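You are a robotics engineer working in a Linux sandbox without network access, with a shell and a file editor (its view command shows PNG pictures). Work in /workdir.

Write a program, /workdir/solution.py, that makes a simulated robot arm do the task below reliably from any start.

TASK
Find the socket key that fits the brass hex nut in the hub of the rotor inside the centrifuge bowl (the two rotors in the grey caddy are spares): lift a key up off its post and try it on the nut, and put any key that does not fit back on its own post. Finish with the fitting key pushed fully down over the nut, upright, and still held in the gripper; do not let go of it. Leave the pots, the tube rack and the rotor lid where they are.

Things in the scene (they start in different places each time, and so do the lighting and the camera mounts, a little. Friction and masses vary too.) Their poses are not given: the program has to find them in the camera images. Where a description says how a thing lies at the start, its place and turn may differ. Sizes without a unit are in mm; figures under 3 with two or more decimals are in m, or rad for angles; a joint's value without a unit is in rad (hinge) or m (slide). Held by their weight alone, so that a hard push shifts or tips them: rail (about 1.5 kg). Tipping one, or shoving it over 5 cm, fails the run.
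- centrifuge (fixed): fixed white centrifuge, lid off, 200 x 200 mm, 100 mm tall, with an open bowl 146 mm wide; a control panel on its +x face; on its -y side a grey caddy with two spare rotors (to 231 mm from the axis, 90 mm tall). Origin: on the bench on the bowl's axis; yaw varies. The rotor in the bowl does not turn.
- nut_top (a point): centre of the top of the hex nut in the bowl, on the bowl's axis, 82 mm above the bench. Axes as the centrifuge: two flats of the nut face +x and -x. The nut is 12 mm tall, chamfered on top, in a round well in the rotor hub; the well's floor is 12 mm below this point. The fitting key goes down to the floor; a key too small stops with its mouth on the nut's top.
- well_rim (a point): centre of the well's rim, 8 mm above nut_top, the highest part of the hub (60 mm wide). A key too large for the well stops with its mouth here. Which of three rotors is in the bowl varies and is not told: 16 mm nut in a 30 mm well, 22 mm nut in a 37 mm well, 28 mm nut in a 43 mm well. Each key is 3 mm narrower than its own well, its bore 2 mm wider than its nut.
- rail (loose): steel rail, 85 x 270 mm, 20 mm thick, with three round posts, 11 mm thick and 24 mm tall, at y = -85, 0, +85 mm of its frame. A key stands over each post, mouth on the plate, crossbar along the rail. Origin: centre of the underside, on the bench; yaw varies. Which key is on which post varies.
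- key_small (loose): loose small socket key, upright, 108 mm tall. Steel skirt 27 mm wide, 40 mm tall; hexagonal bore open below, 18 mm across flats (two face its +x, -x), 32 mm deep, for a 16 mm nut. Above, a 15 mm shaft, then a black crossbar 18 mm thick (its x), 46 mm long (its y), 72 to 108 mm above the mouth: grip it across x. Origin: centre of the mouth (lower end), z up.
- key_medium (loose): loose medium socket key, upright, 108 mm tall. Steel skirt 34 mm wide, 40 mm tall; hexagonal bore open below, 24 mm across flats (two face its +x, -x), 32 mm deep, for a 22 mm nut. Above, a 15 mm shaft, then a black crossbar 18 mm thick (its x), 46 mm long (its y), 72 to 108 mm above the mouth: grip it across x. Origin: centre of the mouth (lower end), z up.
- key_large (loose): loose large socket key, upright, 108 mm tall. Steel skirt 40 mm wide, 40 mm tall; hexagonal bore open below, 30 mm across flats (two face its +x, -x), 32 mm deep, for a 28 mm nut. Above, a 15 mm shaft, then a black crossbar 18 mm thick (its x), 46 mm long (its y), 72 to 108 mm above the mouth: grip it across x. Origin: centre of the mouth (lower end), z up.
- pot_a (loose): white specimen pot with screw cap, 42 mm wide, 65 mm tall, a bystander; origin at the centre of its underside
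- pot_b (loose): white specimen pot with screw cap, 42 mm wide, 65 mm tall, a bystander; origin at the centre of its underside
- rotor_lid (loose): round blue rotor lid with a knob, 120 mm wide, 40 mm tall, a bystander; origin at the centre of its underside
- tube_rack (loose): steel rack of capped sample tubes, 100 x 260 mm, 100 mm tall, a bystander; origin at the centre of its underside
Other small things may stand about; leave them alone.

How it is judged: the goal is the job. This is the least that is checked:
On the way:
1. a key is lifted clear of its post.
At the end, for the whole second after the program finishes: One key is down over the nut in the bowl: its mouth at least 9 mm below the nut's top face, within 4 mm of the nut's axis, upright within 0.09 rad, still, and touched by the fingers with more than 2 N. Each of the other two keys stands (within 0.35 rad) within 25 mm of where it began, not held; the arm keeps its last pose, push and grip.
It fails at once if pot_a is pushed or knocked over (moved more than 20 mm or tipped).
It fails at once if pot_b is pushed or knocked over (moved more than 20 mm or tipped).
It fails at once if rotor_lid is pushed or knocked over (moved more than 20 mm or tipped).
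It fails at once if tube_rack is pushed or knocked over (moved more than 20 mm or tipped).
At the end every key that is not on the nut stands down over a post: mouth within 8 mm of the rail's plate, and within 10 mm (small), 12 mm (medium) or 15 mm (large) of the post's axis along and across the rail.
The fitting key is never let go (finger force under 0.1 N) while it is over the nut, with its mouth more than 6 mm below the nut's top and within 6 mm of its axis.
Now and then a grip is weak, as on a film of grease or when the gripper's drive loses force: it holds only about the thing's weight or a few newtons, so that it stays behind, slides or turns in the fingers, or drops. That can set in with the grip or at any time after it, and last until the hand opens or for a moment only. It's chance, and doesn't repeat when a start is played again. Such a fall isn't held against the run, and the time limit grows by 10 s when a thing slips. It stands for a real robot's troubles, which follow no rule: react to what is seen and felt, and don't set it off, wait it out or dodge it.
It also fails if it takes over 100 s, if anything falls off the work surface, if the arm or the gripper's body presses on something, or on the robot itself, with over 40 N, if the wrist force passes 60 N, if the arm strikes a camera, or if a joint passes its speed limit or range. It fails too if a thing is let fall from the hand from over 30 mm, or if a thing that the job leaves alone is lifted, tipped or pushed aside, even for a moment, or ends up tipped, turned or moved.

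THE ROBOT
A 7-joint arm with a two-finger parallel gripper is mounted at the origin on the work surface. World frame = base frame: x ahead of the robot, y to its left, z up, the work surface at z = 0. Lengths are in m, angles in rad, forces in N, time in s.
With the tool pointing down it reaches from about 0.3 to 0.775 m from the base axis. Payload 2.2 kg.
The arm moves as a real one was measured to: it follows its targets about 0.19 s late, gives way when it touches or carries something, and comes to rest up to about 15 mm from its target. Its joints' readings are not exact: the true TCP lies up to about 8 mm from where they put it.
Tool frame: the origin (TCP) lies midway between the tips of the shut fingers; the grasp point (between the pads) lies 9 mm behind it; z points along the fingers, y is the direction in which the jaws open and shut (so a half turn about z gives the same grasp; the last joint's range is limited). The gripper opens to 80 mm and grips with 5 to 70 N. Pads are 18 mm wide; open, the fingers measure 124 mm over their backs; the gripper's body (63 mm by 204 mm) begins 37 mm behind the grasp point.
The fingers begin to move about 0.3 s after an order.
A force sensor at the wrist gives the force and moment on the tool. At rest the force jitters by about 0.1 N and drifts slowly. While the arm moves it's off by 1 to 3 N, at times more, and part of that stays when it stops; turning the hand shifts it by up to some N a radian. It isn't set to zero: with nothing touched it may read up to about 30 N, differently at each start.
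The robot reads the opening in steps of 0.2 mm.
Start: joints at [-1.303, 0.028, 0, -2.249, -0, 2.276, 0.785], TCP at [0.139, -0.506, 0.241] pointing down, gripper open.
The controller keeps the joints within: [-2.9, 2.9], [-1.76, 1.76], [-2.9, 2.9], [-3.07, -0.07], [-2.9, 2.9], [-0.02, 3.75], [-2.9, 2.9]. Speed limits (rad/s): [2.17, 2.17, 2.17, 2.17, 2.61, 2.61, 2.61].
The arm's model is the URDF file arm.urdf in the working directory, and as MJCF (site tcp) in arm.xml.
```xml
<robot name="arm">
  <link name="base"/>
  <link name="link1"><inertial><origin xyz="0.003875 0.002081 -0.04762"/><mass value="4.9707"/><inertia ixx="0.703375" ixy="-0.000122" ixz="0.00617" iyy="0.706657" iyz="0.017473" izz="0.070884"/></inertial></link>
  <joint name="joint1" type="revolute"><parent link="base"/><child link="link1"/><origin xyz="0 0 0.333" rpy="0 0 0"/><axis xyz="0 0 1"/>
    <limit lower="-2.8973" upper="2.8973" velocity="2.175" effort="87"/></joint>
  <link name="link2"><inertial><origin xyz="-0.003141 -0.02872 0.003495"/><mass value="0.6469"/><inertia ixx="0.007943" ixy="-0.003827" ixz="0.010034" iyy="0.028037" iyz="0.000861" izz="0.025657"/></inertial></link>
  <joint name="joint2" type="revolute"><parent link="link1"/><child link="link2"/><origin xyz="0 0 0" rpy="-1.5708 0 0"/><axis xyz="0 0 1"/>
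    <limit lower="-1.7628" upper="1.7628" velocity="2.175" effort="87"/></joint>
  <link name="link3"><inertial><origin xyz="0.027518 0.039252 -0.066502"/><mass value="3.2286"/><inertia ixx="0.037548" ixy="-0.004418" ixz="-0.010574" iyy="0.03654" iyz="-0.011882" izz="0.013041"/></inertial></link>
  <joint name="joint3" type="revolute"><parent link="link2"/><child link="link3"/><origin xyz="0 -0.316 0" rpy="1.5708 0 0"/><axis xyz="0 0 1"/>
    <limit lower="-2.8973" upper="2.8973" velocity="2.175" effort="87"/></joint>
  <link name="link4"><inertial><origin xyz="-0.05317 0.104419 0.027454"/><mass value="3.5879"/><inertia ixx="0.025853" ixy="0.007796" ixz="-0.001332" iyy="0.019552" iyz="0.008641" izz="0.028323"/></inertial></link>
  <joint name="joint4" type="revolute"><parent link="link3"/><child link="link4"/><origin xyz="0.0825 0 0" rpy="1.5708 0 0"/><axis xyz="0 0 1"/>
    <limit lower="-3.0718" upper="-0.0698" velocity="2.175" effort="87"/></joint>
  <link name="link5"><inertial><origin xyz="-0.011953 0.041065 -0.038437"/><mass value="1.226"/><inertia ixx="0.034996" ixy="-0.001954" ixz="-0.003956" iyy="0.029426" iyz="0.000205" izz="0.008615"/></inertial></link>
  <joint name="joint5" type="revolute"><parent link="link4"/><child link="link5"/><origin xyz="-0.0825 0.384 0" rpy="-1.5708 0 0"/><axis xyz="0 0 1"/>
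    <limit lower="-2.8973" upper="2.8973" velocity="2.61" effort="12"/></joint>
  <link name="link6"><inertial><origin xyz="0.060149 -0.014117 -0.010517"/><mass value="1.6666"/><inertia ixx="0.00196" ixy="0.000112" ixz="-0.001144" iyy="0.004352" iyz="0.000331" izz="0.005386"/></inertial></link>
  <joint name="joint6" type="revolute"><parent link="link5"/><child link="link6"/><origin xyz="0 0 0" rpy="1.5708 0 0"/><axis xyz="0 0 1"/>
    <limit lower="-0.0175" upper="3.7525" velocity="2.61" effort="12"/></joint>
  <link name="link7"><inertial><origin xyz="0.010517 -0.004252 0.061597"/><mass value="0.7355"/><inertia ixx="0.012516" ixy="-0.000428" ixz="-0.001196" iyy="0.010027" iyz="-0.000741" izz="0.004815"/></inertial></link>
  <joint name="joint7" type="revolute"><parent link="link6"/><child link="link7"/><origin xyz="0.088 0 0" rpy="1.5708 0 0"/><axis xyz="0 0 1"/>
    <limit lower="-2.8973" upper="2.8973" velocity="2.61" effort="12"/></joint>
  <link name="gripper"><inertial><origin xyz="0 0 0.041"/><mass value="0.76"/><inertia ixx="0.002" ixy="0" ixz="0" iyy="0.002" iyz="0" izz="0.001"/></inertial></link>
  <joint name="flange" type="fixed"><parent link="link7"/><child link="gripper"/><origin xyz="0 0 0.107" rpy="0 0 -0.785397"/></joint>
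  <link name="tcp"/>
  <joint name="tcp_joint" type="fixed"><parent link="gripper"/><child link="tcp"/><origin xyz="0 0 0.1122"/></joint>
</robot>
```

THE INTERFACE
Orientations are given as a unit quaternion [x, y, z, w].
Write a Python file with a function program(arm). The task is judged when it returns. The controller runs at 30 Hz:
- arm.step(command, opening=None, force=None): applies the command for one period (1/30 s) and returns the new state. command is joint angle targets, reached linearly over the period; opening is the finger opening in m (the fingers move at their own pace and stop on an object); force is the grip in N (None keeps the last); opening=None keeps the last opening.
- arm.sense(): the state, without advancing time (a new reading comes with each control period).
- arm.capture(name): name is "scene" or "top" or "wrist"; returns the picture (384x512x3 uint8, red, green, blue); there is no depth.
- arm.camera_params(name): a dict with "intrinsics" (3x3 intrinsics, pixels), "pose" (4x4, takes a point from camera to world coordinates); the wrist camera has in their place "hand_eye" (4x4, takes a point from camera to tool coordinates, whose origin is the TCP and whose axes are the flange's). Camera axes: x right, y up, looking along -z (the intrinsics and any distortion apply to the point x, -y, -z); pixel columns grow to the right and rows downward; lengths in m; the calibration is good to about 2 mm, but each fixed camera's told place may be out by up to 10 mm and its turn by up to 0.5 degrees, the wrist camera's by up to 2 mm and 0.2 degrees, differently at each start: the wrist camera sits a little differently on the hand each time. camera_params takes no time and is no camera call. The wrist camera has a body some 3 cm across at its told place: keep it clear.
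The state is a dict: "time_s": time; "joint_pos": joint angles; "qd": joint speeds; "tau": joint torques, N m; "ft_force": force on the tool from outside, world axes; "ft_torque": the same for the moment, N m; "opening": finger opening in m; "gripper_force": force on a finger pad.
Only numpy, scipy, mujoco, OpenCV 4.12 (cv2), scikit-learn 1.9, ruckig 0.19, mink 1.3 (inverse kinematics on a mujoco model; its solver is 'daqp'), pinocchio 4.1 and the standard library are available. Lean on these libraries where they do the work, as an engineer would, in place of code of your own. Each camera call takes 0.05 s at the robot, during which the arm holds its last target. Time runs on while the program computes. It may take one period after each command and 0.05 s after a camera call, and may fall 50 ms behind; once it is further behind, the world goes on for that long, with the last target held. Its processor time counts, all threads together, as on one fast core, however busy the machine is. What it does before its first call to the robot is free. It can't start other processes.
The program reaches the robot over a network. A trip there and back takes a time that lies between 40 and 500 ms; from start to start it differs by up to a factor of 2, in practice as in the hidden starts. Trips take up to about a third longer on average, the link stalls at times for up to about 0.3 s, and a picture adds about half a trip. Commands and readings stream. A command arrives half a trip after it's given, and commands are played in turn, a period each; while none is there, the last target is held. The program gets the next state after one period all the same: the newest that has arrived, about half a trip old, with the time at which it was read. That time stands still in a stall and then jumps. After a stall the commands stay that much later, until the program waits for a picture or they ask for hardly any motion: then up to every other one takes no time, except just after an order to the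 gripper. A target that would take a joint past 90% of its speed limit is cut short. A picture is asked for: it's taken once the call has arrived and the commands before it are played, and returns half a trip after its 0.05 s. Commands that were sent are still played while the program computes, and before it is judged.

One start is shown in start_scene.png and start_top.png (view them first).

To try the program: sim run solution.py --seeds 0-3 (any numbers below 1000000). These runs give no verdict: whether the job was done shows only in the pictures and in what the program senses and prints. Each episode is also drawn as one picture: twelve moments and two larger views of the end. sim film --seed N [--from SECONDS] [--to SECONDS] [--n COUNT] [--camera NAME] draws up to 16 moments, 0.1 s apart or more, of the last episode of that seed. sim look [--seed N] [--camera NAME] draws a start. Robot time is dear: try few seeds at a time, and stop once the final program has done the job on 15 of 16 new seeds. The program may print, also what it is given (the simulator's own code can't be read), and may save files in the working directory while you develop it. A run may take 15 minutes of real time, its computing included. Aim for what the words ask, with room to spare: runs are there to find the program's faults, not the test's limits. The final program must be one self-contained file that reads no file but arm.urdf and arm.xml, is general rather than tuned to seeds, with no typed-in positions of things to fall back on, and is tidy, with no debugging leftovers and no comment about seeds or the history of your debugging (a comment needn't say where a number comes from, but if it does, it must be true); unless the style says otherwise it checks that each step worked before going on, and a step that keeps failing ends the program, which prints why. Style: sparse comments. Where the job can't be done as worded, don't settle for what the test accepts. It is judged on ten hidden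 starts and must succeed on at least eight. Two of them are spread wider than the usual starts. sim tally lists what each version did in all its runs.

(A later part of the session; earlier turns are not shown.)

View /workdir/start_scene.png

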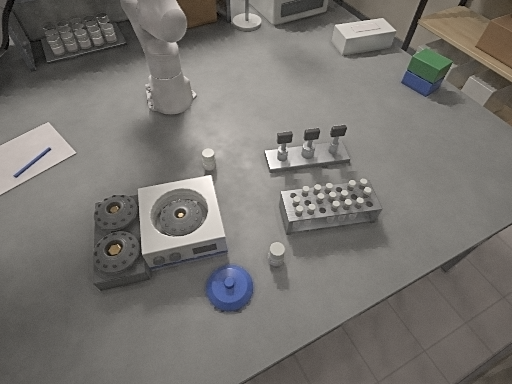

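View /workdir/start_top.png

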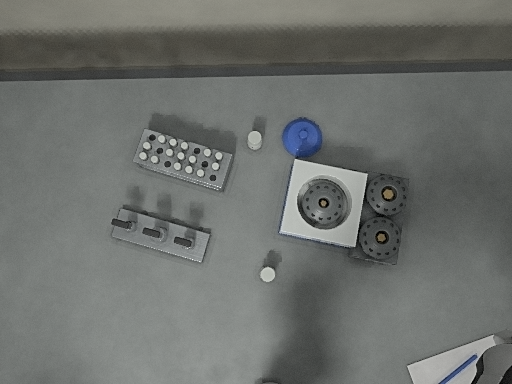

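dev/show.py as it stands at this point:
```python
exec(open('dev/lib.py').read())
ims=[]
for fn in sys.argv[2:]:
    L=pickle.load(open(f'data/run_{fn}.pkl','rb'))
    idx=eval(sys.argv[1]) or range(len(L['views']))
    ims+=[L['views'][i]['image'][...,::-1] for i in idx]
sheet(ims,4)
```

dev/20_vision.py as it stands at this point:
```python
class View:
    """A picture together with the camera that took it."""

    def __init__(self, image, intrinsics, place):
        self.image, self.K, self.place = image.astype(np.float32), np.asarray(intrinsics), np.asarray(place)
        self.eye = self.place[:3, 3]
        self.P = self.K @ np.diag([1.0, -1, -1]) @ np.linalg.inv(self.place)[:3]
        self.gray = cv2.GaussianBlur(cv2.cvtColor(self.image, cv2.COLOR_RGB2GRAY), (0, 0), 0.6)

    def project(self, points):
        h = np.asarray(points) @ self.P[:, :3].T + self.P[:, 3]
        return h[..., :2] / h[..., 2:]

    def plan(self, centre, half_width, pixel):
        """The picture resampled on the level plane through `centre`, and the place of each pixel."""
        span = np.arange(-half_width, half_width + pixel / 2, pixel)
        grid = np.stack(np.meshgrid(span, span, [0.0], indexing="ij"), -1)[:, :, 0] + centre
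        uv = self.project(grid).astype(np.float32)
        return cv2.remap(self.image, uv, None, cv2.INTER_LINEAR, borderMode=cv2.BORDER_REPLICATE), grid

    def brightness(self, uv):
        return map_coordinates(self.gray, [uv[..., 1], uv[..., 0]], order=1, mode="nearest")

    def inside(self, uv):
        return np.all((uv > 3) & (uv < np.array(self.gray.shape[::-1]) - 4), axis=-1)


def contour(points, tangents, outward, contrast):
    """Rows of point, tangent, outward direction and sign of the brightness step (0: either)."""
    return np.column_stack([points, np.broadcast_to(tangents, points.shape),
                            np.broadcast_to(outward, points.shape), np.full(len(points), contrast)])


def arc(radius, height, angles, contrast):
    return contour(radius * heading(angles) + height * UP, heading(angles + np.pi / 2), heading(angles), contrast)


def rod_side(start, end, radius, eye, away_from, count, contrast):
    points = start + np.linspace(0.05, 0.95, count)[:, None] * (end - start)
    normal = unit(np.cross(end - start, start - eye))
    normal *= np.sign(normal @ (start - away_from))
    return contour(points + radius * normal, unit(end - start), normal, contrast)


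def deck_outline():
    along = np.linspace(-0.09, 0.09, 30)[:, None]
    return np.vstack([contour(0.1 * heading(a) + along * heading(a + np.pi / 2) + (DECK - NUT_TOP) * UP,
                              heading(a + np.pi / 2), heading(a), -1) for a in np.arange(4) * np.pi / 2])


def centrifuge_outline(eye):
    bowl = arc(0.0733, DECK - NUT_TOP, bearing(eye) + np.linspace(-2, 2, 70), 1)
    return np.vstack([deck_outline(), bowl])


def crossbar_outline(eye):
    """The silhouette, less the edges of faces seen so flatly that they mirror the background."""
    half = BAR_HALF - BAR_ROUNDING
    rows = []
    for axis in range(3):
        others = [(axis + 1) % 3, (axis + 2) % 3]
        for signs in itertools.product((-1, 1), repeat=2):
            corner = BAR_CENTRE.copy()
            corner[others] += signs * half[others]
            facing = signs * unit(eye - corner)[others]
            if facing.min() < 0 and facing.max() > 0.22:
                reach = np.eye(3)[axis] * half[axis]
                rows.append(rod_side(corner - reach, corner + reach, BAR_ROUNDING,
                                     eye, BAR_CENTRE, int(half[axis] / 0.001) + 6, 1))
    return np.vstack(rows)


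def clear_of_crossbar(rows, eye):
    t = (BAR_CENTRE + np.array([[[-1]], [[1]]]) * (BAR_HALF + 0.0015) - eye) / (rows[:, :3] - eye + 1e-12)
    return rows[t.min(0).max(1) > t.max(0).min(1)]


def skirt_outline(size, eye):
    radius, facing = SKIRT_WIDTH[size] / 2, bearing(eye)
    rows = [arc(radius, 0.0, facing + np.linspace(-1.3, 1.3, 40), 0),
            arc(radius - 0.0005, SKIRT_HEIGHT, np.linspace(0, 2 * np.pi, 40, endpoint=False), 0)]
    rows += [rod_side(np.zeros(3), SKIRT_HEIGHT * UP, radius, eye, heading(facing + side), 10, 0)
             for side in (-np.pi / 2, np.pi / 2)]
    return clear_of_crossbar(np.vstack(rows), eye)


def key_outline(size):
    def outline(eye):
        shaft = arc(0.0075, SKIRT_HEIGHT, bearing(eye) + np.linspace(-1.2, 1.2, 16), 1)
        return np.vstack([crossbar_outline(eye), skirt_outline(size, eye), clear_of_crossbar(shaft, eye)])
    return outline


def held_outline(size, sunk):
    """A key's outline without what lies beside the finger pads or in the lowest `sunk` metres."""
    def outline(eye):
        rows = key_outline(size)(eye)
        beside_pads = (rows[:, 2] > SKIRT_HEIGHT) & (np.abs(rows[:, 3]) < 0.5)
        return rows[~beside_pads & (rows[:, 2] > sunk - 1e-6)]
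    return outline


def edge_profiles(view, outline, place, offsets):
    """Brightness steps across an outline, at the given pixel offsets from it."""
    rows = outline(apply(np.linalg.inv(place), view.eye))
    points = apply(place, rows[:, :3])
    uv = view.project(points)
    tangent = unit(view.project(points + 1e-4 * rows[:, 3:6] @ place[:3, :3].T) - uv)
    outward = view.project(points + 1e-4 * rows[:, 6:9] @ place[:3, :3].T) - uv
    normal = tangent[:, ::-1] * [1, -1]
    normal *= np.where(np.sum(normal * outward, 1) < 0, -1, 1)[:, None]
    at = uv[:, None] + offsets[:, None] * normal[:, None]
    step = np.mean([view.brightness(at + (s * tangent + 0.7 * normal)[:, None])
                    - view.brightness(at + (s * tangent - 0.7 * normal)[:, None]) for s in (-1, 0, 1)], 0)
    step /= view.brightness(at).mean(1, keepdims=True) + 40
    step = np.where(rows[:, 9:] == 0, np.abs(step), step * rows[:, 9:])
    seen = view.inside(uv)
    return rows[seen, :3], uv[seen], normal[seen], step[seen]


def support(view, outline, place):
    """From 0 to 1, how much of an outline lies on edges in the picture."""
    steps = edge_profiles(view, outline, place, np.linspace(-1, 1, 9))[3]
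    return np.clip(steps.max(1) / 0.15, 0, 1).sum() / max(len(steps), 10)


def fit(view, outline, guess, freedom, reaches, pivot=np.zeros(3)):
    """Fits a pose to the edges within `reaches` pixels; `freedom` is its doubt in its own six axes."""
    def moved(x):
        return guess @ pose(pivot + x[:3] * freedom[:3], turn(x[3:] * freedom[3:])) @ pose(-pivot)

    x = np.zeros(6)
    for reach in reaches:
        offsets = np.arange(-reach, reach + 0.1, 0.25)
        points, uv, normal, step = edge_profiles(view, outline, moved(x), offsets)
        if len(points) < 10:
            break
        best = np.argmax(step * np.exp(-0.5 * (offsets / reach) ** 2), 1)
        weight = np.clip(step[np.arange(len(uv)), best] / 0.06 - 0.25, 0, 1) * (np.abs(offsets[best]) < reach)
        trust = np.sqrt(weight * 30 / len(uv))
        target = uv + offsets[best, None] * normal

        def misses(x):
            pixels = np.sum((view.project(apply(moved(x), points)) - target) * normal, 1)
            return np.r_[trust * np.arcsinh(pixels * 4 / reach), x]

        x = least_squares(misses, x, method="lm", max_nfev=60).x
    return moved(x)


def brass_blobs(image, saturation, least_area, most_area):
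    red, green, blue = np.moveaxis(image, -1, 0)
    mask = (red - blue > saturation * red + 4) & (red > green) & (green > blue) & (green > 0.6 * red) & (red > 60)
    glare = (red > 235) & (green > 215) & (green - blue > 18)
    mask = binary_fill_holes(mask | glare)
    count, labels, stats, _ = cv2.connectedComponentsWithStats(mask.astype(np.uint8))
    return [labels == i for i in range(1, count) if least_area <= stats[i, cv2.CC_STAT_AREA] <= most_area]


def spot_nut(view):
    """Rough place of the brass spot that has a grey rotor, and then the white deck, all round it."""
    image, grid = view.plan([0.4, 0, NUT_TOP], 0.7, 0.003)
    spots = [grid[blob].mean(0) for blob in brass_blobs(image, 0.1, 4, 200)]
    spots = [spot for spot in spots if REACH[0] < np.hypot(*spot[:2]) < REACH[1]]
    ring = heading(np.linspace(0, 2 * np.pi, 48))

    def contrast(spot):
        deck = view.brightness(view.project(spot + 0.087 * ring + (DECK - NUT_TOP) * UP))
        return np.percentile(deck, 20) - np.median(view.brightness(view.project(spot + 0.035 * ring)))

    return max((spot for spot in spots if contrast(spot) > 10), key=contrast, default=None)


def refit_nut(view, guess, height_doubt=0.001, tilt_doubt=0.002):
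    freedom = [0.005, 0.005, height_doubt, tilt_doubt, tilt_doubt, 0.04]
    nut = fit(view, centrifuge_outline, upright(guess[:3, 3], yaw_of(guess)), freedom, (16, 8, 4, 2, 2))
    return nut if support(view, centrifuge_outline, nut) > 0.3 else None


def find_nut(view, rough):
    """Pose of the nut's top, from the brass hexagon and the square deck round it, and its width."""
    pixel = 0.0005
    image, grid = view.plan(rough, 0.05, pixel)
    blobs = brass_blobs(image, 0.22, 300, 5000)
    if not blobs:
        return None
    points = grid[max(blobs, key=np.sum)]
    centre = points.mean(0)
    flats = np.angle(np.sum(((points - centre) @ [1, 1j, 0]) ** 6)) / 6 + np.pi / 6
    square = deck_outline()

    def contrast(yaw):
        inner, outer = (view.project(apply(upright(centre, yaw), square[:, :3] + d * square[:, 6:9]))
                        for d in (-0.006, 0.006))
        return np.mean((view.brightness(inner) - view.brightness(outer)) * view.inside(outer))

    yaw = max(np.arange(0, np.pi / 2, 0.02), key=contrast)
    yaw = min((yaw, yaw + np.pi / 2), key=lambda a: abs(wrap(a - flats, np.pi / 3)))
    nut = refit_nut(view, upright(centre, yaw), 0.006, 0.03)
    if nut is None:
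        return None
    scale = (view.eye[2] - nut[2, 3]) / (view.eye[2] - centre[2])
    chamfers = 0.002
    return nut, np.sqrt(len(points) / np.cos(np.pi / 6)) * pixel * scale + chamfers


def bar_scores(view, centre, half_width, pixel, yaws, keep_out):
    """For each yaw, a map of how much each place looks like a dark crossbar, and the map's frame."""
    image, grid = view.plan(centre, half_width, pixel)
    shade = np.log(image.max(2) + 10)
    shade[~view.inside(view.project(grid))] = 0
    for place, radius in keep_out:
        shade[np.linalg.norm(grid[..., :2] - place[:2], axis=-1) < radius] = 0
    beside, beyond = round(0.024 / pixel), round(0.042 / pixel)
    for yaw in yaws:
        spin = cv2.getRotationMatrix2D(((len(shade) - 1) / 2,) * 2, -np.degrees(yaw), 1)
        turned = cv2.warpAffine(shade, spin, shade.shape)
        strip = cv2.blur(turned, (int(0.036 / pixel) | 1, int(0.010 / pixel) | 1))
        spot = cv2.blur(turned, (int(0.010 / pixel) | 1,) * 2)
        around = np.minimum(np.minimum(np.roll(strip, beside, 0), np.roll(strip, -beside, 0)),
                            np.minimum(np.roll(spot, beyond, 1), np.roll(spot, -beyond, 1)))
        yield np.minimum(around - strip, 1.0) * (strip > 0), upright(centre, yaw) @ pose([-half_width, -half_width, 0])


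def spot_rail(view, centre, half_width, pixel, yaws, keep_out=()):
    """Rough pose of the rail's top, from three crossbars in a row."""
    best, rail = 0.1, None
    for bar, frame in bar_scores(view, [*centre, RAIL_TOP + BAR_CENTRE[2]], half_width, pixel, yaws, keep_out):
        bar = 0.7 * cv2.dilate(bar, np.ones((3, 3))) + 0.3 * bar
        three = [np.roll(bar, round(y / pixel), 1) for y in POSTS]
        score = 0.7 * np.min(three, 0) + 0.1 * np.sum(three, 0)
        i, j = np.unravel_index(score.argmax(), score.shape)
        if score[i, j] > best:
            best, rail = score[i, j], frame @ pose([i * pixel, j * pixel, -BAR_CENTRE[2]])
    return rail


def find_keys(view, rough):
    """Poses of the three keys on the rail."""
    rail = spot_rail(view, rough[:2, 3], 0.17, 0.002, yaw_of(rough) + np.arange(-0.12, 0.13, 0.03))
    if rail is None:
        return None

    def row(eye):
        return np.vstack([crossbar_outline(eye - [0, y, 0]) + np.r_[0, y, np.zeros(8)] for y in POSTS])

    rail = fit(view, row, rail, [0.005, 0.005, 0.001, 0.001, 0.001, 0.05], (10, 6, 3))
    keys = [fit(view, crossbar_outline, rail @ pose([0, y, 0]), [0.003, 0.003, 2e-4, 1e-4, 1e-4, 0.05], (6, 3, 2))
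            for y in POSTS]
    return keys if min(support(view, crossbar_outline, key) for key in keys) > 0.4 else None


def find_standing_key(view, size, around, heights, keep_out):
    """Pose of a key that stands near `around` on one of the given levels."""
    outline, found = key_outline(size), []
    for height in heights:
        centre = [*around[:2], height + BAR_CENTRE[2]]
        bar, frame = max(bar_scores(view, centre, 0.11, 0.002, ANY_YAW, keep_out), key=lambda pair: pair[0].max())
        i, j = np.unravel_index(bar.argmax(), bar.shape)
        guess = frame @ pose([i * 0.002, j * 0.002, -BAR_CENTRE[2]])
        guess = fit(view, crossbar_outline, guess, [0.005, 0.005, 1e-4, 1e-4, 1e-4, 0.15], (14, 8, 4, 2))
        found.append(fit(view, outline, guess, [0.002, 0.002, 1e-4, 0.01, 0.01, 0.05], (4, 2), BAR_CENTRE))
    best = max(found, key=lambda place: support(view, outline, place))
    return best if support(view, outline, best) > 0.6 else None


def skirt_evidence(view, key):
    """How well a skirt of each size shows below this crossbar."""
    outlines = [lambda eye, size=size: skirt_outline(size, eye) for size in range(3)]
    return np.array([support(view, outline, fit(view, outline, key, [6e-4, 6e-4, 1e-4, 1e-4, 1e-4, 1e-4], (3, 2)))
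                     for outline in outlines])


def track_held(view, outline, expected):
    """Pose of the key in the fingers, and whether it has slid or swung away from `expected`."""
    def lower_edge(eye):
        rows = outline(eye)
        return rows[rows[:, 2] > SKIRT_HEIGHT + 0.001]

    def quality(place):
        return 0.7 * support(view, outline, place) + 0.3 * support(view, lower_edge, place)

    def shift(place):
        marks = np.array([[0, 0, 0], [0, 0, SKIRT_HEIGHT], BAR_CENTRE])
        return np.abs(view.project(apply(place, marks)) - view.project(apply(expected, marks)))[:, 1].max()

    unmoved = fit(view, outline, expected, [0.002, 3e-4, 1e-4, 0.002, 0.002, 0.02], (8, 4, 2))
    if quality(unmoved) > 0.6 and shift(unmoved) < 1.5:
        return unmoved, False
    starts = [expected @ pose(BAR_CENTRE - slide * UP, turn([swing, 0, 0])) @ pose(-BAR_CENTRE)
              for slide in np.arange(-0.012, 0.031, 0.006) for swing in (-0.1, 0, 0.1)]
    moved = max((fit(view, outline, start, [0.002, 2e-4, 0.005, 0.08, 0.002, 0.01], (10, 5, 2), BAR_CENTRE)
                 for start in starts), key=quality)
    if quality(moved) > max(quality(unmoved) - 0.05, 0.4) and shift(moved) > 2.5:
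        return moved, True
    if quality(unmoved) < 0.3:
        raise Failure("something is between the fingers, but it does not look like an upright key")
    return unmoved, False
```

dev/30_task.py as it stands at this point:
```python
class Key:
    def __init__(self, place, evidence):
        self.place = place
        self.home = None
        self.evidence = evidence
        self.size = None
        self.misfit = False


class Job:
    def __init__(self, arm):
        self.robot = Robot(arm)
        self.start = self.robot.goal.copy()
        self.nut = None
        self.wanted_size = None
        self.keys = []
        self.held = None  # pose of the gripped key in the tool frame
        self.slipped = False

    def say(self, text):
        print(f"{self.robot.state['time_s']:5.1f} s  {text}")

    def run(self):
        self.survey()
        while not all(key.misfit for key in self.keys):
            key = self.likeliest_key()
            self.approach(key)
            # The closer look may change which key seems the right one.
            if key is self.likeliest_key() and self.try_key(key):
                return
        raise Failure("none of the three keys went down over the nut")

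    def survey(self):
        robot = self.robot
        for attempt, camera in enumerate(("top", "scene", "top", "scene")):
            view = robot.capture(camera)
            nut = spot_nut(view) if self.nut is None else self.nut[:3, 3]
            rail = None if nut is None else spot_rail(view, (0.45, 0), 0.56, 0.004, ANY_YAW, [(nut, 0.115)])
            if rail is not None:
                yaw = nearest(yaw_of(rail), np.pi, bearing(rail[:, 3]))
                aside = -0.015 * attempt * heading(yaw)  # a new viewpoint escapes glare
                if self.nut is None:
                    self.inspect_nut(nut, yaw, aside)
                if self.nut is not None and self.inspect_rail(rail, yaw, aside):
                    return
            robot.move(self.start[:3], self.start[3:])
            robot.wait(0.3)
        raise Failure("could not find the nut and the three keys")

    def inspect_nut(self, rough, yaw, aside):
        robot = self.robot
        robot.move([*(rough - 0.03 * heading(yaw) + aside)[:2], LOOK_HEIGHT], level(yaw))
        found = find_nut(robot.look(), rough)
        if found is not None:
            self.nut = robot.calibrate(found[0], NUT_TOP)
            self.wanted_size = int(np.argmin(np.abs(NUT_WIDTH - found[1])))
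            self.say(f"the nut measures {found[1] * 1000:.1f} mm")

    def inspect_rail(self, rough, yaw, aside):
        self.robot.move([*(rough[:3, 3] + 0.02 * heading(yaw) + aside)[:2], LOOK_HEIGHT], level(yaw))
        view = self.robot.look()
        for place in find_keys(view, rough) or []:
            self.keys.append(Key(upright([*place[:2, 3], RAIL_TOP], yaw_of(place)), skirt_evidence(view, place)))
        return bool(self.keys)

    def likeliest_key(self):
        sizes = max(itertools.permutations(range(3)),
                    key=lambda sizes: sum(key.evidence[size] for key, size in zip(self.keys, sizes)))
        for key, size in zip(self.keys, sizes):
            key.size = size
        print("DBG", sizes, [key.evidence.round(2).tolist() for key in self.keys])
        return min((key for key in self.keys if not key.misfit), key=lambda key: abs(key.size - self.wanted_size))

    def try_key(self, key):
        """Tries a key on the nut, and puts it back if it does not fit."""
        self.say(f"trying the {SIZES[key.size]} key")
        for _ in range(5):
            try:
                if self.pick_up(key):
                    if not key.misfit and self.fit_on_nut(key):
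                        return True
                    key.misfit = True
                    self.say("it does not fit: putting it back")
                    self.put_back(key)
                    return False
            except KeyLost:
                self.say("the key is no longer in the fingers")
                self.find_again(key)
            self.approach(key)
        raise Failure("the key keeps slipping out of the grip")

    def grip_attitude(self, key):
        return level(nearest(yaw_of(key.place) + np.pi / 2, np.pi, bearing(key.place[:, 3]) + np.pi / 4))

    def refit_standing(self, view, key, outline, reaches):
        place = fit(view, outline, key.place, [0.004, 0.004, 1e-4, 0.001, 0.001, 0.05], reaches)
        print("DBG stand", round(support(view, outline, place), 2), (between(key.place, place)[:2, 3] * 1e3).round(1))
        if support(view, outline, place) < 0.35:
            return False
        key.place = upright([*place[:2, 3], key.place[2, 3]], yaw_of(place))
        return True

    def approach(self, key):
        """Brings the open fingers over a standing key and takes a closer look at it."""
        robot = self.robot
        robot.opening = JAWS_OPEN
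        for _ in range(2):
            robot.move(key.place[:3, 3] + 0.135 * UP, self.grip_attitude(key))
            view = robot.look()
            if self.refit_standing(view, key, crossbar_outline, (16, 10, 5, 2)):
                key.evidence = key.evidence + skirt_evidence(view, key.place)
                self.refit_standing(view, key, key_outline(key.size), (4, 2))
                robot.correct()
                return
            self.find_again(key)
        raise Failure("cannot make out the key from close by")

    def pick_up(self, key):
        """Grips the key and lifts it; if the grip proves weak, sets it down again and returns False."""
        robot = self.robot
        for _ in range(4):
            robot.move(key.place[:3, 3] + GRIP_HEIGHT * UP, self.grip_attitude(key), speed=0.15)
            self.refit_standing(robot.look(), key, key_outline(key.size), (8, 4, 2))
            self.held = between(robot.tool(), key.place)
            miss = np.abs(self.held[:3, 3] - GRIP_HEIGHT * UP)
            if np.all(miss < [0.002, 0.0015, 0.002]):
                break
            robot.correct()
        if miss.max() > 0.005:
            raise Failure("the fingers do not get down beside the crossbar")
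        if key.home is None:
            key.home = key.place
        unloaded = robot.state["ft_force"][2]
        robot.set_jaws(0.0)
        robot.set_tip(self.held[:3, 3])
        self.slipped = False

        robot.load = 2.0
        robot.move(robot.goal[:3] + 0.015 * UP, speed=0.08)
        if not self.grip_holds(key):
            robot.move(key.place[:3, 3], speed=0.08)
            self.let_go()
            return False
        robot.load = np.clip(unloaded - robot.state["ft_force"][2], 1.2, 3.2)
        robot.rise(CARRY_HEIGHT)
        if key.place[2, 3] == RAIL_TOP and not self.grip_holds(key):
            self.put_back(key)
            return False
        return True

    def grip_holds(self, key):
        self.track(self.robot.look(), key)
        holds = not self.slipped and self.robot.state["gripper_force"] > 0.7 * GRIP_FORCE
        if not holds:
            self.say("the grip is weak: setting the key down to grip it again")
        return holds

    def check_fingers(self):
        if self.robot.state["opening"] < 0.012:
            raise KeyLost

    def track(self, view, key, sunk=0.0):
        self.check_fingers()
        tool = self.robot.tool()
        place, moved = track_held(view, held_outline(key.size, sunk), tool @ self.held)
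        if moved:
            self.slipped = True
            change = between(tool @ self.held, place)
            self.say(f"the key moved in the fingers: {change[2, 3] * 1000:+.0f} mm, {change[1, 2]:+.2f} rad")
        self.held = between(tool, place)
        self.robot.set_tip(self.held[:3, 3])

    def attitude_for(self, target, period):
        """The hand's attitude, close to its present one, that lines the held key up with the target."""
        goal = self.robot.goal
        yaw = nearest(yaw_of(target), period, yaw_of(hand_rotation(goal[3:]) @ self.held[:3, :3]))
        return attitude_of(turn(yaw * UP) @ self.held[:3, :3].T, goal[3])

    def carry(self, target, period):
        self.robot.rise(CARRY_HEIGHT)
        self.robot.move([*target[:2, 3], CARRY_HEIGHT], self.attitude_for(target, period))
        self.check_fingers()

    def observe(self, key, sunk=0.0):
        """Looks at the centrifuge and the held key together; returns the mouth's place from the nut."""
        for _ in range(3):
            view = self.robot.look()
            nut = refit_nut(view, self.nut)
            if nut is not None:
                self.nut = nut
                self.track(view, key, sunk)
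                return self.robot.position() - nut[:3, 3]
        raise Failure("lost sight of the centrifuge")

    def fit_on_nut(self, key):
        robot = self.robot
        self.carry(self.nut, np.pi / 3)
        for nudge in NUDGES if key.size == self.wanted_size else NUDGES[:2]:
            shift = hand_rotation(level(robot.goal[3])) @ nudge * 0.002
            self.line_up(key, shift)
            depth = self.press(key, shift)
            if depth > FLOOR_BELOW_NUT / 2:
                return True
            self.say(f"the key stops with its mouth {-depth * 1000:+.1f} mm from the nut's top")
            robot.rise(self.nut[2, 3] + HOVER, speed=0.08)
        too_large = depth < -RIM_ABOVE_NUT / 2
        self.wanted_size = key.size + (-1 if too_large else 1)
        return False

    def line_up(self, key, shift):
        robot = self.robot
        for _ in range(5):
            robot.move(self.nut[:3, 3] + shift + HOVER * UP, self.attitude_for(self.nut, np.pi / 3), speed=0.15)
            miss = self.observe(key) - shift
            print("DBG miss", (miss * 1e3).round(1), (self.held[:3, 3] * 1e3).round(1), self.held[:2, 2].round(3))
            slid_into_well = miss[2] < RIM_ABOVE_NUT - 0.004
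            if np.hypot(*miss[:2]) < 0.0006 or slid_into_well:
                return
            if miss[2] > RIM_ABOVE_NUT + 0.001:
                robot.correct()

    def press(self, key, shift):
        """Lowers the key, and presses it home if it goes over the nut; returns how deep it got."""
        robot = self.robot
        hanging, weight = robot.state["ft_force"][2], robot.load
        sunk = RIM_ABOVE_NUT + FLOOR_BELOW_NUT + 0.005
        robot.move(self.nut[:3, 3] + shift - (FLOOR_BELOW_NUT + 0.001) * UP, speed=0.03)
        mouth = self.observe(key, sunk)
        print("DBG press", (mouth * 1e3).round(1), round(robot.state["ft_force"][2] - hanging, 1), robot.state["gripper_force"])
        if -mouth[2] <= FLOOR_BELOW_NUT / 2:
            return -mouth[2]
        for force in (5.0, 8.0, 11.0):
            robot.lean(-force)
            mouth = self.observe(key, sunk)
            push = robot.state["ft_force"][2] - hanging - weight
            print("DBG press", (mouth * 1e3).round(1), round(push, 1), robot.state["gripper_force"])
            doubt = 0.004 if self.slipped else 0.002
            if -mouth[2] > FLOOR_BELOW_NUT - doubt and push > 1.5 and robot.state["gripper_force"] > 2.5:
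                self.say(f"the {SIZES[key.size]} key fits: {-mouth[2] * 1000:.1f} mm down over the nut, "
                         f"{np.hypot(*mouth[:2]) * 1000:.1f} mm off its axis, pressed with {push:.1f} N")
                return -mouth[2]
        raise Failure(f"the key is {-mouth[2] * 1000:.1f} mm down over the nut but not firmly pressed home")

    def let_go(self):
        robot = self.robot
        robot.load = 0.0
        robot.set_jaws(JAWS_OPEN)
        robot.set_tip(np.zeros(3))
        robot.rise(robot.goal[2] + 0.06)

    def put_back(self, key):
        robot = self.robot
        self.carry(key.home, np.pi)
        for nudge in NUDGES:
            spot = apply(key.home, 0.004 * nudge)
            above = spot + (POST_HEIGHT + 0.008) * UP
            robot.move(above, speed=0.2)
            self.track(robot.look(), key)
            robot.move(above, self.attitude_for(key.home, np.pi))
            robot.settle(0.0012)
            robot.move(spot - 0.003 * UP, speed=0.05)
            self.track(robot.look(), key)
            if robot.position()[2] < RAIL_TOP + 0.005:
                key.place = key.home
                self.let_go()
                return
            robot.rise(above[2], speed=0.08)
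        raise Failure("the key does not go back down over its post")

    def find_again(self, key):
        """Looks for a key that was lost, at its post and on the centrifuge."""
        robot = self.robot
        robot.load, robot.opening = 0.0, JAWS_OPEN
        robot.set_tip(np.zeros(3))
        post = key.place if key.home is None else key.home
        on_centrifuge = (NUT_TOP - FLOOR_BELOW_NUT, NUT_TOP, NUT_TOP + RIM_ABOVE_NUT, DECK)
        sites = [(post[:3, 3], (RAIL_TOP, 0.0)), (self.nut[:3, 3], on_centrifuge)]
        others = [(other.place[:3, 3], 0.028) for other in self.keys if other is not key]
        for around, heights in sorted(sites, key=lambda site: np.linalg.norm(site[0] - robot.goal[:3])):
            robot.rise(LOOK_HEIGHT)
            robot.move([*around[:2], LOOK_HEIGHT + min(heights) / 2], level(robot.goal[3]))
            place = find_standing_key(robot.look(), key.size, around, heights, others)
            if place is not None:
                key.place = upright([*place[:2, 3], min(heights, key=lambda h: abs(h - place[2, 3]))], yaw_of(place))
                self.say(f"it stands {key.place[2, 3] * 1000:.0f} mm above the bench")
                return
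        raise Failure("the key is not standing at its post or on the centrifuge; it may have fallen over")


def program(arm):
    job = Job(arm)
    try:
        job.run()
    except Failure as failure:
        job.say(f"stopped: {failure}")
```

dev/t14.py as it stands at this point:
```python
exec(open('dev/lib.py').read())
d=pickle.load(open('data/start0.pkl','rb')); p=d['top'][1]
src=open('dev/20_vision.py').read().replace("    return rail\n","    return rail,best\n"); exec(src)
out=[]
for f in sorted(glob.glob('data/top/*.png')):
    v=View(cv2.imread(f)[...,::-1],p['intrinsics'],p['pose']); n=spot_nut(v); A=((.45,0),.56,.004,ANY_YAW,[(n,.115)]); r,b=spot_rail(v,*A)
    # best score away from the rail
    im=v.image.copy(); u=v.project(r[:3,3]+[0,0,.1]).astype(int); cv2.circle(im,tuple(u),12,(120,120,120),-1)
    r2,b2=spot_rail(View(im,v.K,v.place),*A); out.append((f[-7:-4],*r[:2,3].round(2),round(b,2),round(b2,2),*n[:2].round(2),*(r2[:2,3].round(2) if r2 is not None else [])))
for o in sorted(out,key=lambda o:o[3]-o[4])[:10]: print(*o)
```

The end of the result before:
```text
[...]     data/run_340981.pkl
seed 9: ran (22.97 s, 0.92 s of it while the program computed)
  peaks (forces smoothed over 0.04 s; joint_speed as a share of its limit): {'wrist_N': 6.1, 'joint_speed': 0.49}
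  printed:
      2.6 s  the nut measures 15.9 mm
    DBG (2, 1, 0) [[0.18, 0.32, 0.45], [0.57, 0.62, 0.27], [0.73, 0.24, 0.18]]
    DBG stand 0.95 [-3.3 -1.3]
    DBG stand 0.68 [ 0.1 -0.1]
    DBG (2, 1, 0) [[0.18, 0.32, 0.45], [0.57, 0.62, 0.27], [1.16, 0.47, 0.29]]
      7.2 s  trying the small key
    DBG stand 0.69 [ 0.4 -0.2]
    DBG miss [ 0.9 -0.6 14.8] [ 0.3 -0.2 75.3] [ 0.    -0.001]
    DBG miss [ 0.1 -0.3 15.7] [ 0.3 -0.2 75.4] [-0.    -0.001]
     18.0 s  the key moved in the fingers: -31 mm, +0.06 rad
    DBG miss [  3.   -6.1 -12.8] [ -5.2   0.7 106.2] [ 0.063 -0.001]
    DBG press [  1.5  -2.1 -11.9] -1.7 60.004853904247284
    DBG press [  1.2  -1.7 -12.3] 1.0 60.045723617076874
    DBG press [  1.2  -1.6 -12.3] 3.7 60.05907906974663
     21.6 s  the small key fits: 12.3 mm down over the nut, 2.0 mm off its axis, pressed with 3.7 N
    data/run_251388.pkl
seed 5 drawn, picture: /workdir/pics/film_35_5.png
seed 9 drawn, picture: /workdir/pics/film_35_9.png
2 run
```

```bash
cd /workdir; python dev/show.py "[-4,-3,-2,-1]" 699341 789151 340981
```

View /workdir/m.png

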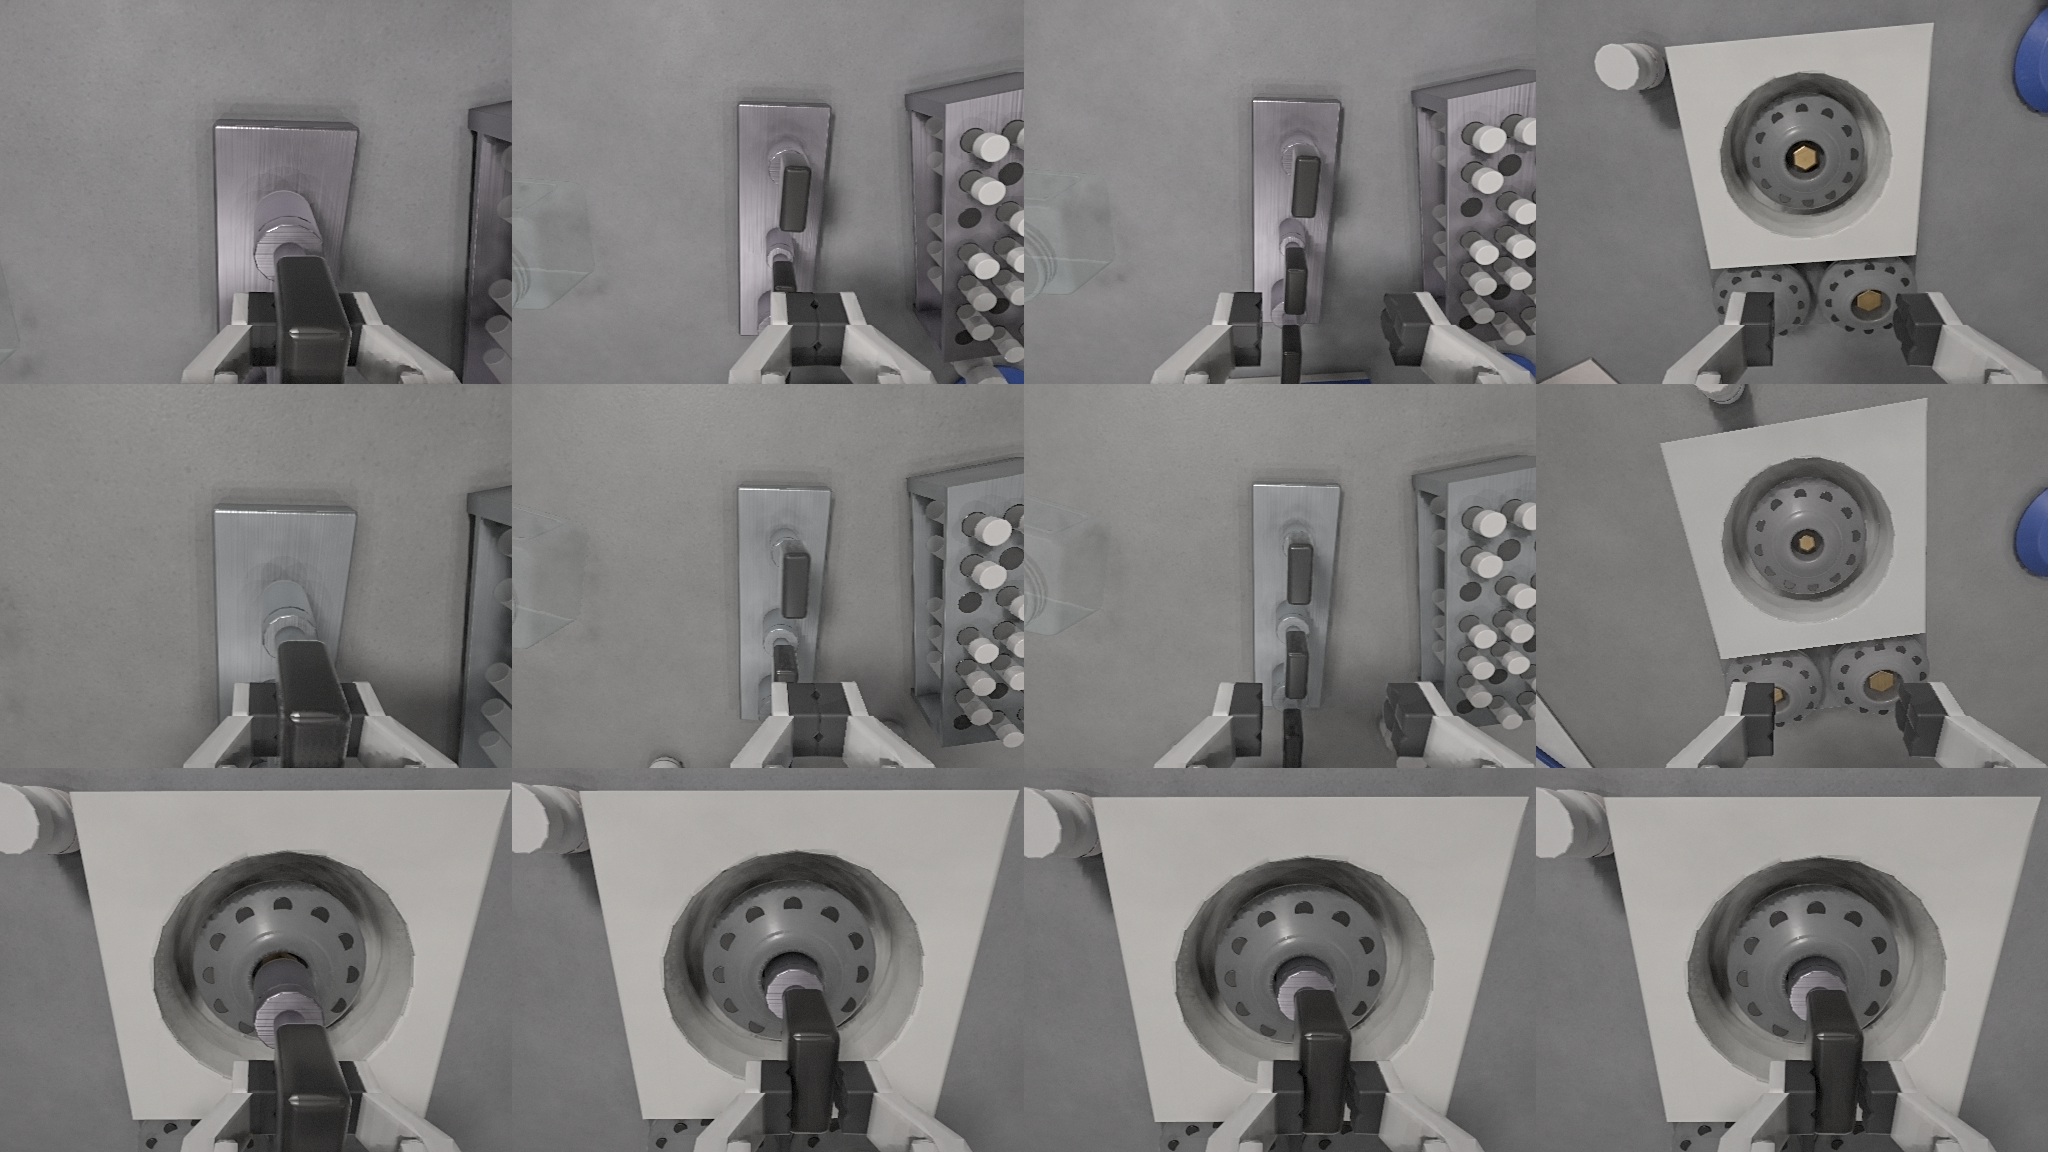

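```bash
cd /workdir; python - <<'E'
s=open('/workdir/dev/20_vision.py').read()
a=s.index("def track_held")
s=s[:a]+'''def track_held(view, size, expected, hidden_below):
    """Pose of the key in the fingers, and whether it has slid or swung away from `expected`."""
    def outline_at(place):
        return held_outline(size, hidden_below - place[2, 3])

    def quality(place):
        lower_edge = held_outline(size, SKIRT_HEIGHT + 0.001)
        return 0.7 * support(view, outline_at(place), place) + 0.3 * support(view, lower_edge, place)

    def shift(place):
        marks = np.array([[0, 0, SKIRT_HEIGHT], BAR_CENTRE])
        return np.abs(view.project(apply(place, marks)) - view.project(apply(expected, marks)))[:, 1].max()

    def refit(slide, swing, doubt):
        start = expected @ pose(BAR_CENTRE - slide * UP, turn([swing, 0, 0])) @ pose(-BAR_CENTRE)
        return fit(view, outline_at(start), start, [0.002, 2e-4, 0.005, doubt, 0.002, 0.01], (10, 5, 2), BAR_CENTRE)

    unmoved = fit(view, outline_at(expected), expected, [0.002, 3e-4, 1e-4, 0.002, 0.002, 0.02], (8, 4, 2))
    if quality(unmoved) > 0.6 and shift(unmoved) < 1.5:
        return unmoved, False
    slides = np.arange(-0.012, 0.033, 0.005)
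    moved = max((refit(slide, 0.0, 0.003) for slide in slides), key=quality)
    if quality(moved) < 0.8:
        swung = max((refit(slide, swing, 0.05) for slide in slides[::2] for swing in (-0.15, -0.05, 0.05, 0.15)), key=quality)
        moved = swung if quality(swung) > quality(moved) + 0.08 else moved
    if quality(moved) > max(quality(unmoved) - 0.05, 0.4) and shift(moved) > 2.5:
        return moved, True
    if quality(unmoved) < 0.3:
        raise Failure("something is between the fingers, but it does not look like an upright key")
    return unmoved, False


'''
s=s.replace("rows[:, 2] > sunk - 1e-6","rows[:, 2] > min(sunk, SKIRT_HEIGHT + 0.001) - 1e-6")
s=s.replace('''    if len(points) < 10:''','''    if len(points) < 8:''')
s=s.replace("    shade[~view.inside(view.project(grid))] = 0\n","    shade[~view.inside(view.project(grid)) | (np.linalg.norm(grid[..., :2], axis=-1) > REACH[1] + 0.03)] = 0\n")
open('/workdir/dev/20_vision.py','w').write(s)
s=open('/workdir/dev/30_task.py').read()
s=s.replace("def track(self, view, key, sunk=0.0):","def track(self, view, key, hidden_below=0.0):").replace("track_held(view, held_outline(key.size, sunk), tool @ self.held)","track_held(view, key.size, tool @ self.held, hidden_below)")
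s=s.replace("def observe(self, key, sunk=0.0):","def observe(self, key):").replace("self.track(view, key, sunk)","self.track(view, key, nut[2, 3] + RIM_ABOVE_NUT + 0.003)").replace("self.observe(key, sunk)","self.observe(key)").replace("        sunk = RIM_ABOVE_NUT + FLOOR_BELOW_NUT + 0.005\n","")
open('/workdir/dev/30_task.py','w').write(s)
E
python dev/t14.py | head -4
cat > dev/t15.py <<'E'
exec(open('dev/lib.py').read())
R0=np.array([[0,1,0],[1,0,0],[0,0,-1.]])
for fn,size in [(422886,1),(662360,0),(340981,1),(251388,0),(226457,1),(781420,2),(233852,0)]:
    vs,st=load(fn); print(fn); h=None
    for i,v in enumerate(vs):
        if not .012<v.state['opening']<.02: h=None; continue
        if h is None:
            u=vs[i-1]; h=between(u.tool,fit(u,key_outline(size),u.tool@pose([0,0,u.tool[2,3]-.02],R0),[.004,.004,1e-4,.001,.001,.05],(8,4,2)))
        t=time.process_time(); k,m=track_held(v,size,v.tool@h,.093 if v.tool[1,3]<0 else 0); h=between(v.tool,k)
        if m or i>len(vs)-3: print('  ',i,m,(h[:3,3]*1e3).round(1),h[:2,2].round(3),k[2,3].round(4),round(time.process_time()-t,2))
ims=[]
for fn,size in [(699341,1),(789151,0)]:
    vs,_=load(fn); v=vs[-2]; c=v.tool[:3,3]; ax=v.tool[:3,0]
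    for h in (.02,0):
        centre=[*c[:2],h+.09]
        bar, frame = max(bar_scores(v, centre, 0.11, 0.002, ANY_YAW, [(c-.085*ax,.028)]), key=lambda pair: pair[0].max())
        i, j = np.unravel_index(bar.argmax(), bar.shape)
        g = frame @ pose([i * 0.002, j * 0.002, -BAR_CENTRE[2]]); print(bar.max(),g[:3,3]-c,yaw_of(g))
        g = fit(v, crossbar_outline, g, [0.005, 0.005, 1e-4, 1e-4, 1e-4, 0.15], (14, 8, 4, 2))
        k=fit(v, key_outline(size), g, [0.002, 0.002, 1e-4, 0.01, 0.01, 0.05], (4, 2), BAR_CENTRE)
        print(k[:3,3]-c,support(v,crossbar_outline,k),support(v,key_outline(size),k)); ims.append(draw(v,[(key_outline(size),k)],3,(200,110,140,200)))
sheet(ims,4)
E
python dev/t15.py
```

View /workdir/m.png

```text
158 0.6 0.18 0.18 0.13 0.67 -0.16 0.64 0.19
100 0.56 0.25 0.21 0.14 0.46 -0.22 0.58 0.28
107 0.52 0.32 0.26 0.14 0.59 -0.25 0.62 0.23
133 0.52 0.09 0.35 0.2 0.47 -0.2 0.64 0.24
422886
   11 True [  0.1  -0.9 103.4] [0.007 0.   ] 0.0704 0.25
   12 False [ -0.2  -0.7 103.3] [0.008 0.   ] 0.0701 0.02
   13 False [ -0.5  -0.7 103.3] [0.009 0.   ] 0.0698 0.02
662360
   9 True [  0.4   0.5 100.3] [-0.003 -0.002] 0.0728 0.23
   10 False [  0.1   0.4 100.3] [-0.005 -0.002] 0.0709 0.02
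   11 False [ -0.1   0.5 100.4] [-0.005 -0.002] 0.07 0.01
340981
   11 True [ -0.1  -0.4 102.2] [ 0.004 -0.   ] 0.0705 0.24
   12 False [ -0.6  -0.7 102.2] [ 0.004 -0.   ] 0.0705 0.01
   13 False [ -0.8  -0.6 102.3] [ 0.005 -0.   ] 0.0703 0.02
251388
   9 True [  1.    0.2 105.8] [-0.004 -0.001] 0.0694 0.25
   11 False [  0.1   1.  105.7] [-0.003 -0.001] 0.0697 0.02
   12 False [ -0.1   1.  105.7] [-0.002 -0.001] 0.0696 0.02
226457
   9 False [ 0.1 -0.6 75.5] [0.005 0.001] 0.0689 0.02
   10 True [-0.2 -0.8 73.9] [0.007 0.   ] 0.0684 0.21
781420
   5 True [-0.4 -1.9 90.9] [-0.     0.002] 0.0204 0.23
233852
   13 False [ 0.6 -0.3 75.6] [ 0.003 -0.002] 0.0702 0.02
   14 False [ 0.5 -0.4 75.6] [ 0.003 -0.002] 0.07 0.02
1.0 [ 0.07    0.108  -0.2197] -1.5707963267948963
[ 0.07    0.108  -0.2197] 0.0 0.0385180123188473
1.0 [ 0.07    0.11   -0.2397] -1.5707963267948963
[ 0.07    0.11   -0.2397] 0.0 0.03875137423165143
1.0 [-0.016  -0.082  -0.2197] -1.5707963267948963
[-0.0166 -0.0733 -0.2198] 0.3428435847687321 0.252160218752402
1.0 [-0.016  -0.082  -0.2397] -1.5707963267948963
[-0.0167 -0.0826 -0.2397] 0.43560301398700285 0.31568813581375693
```

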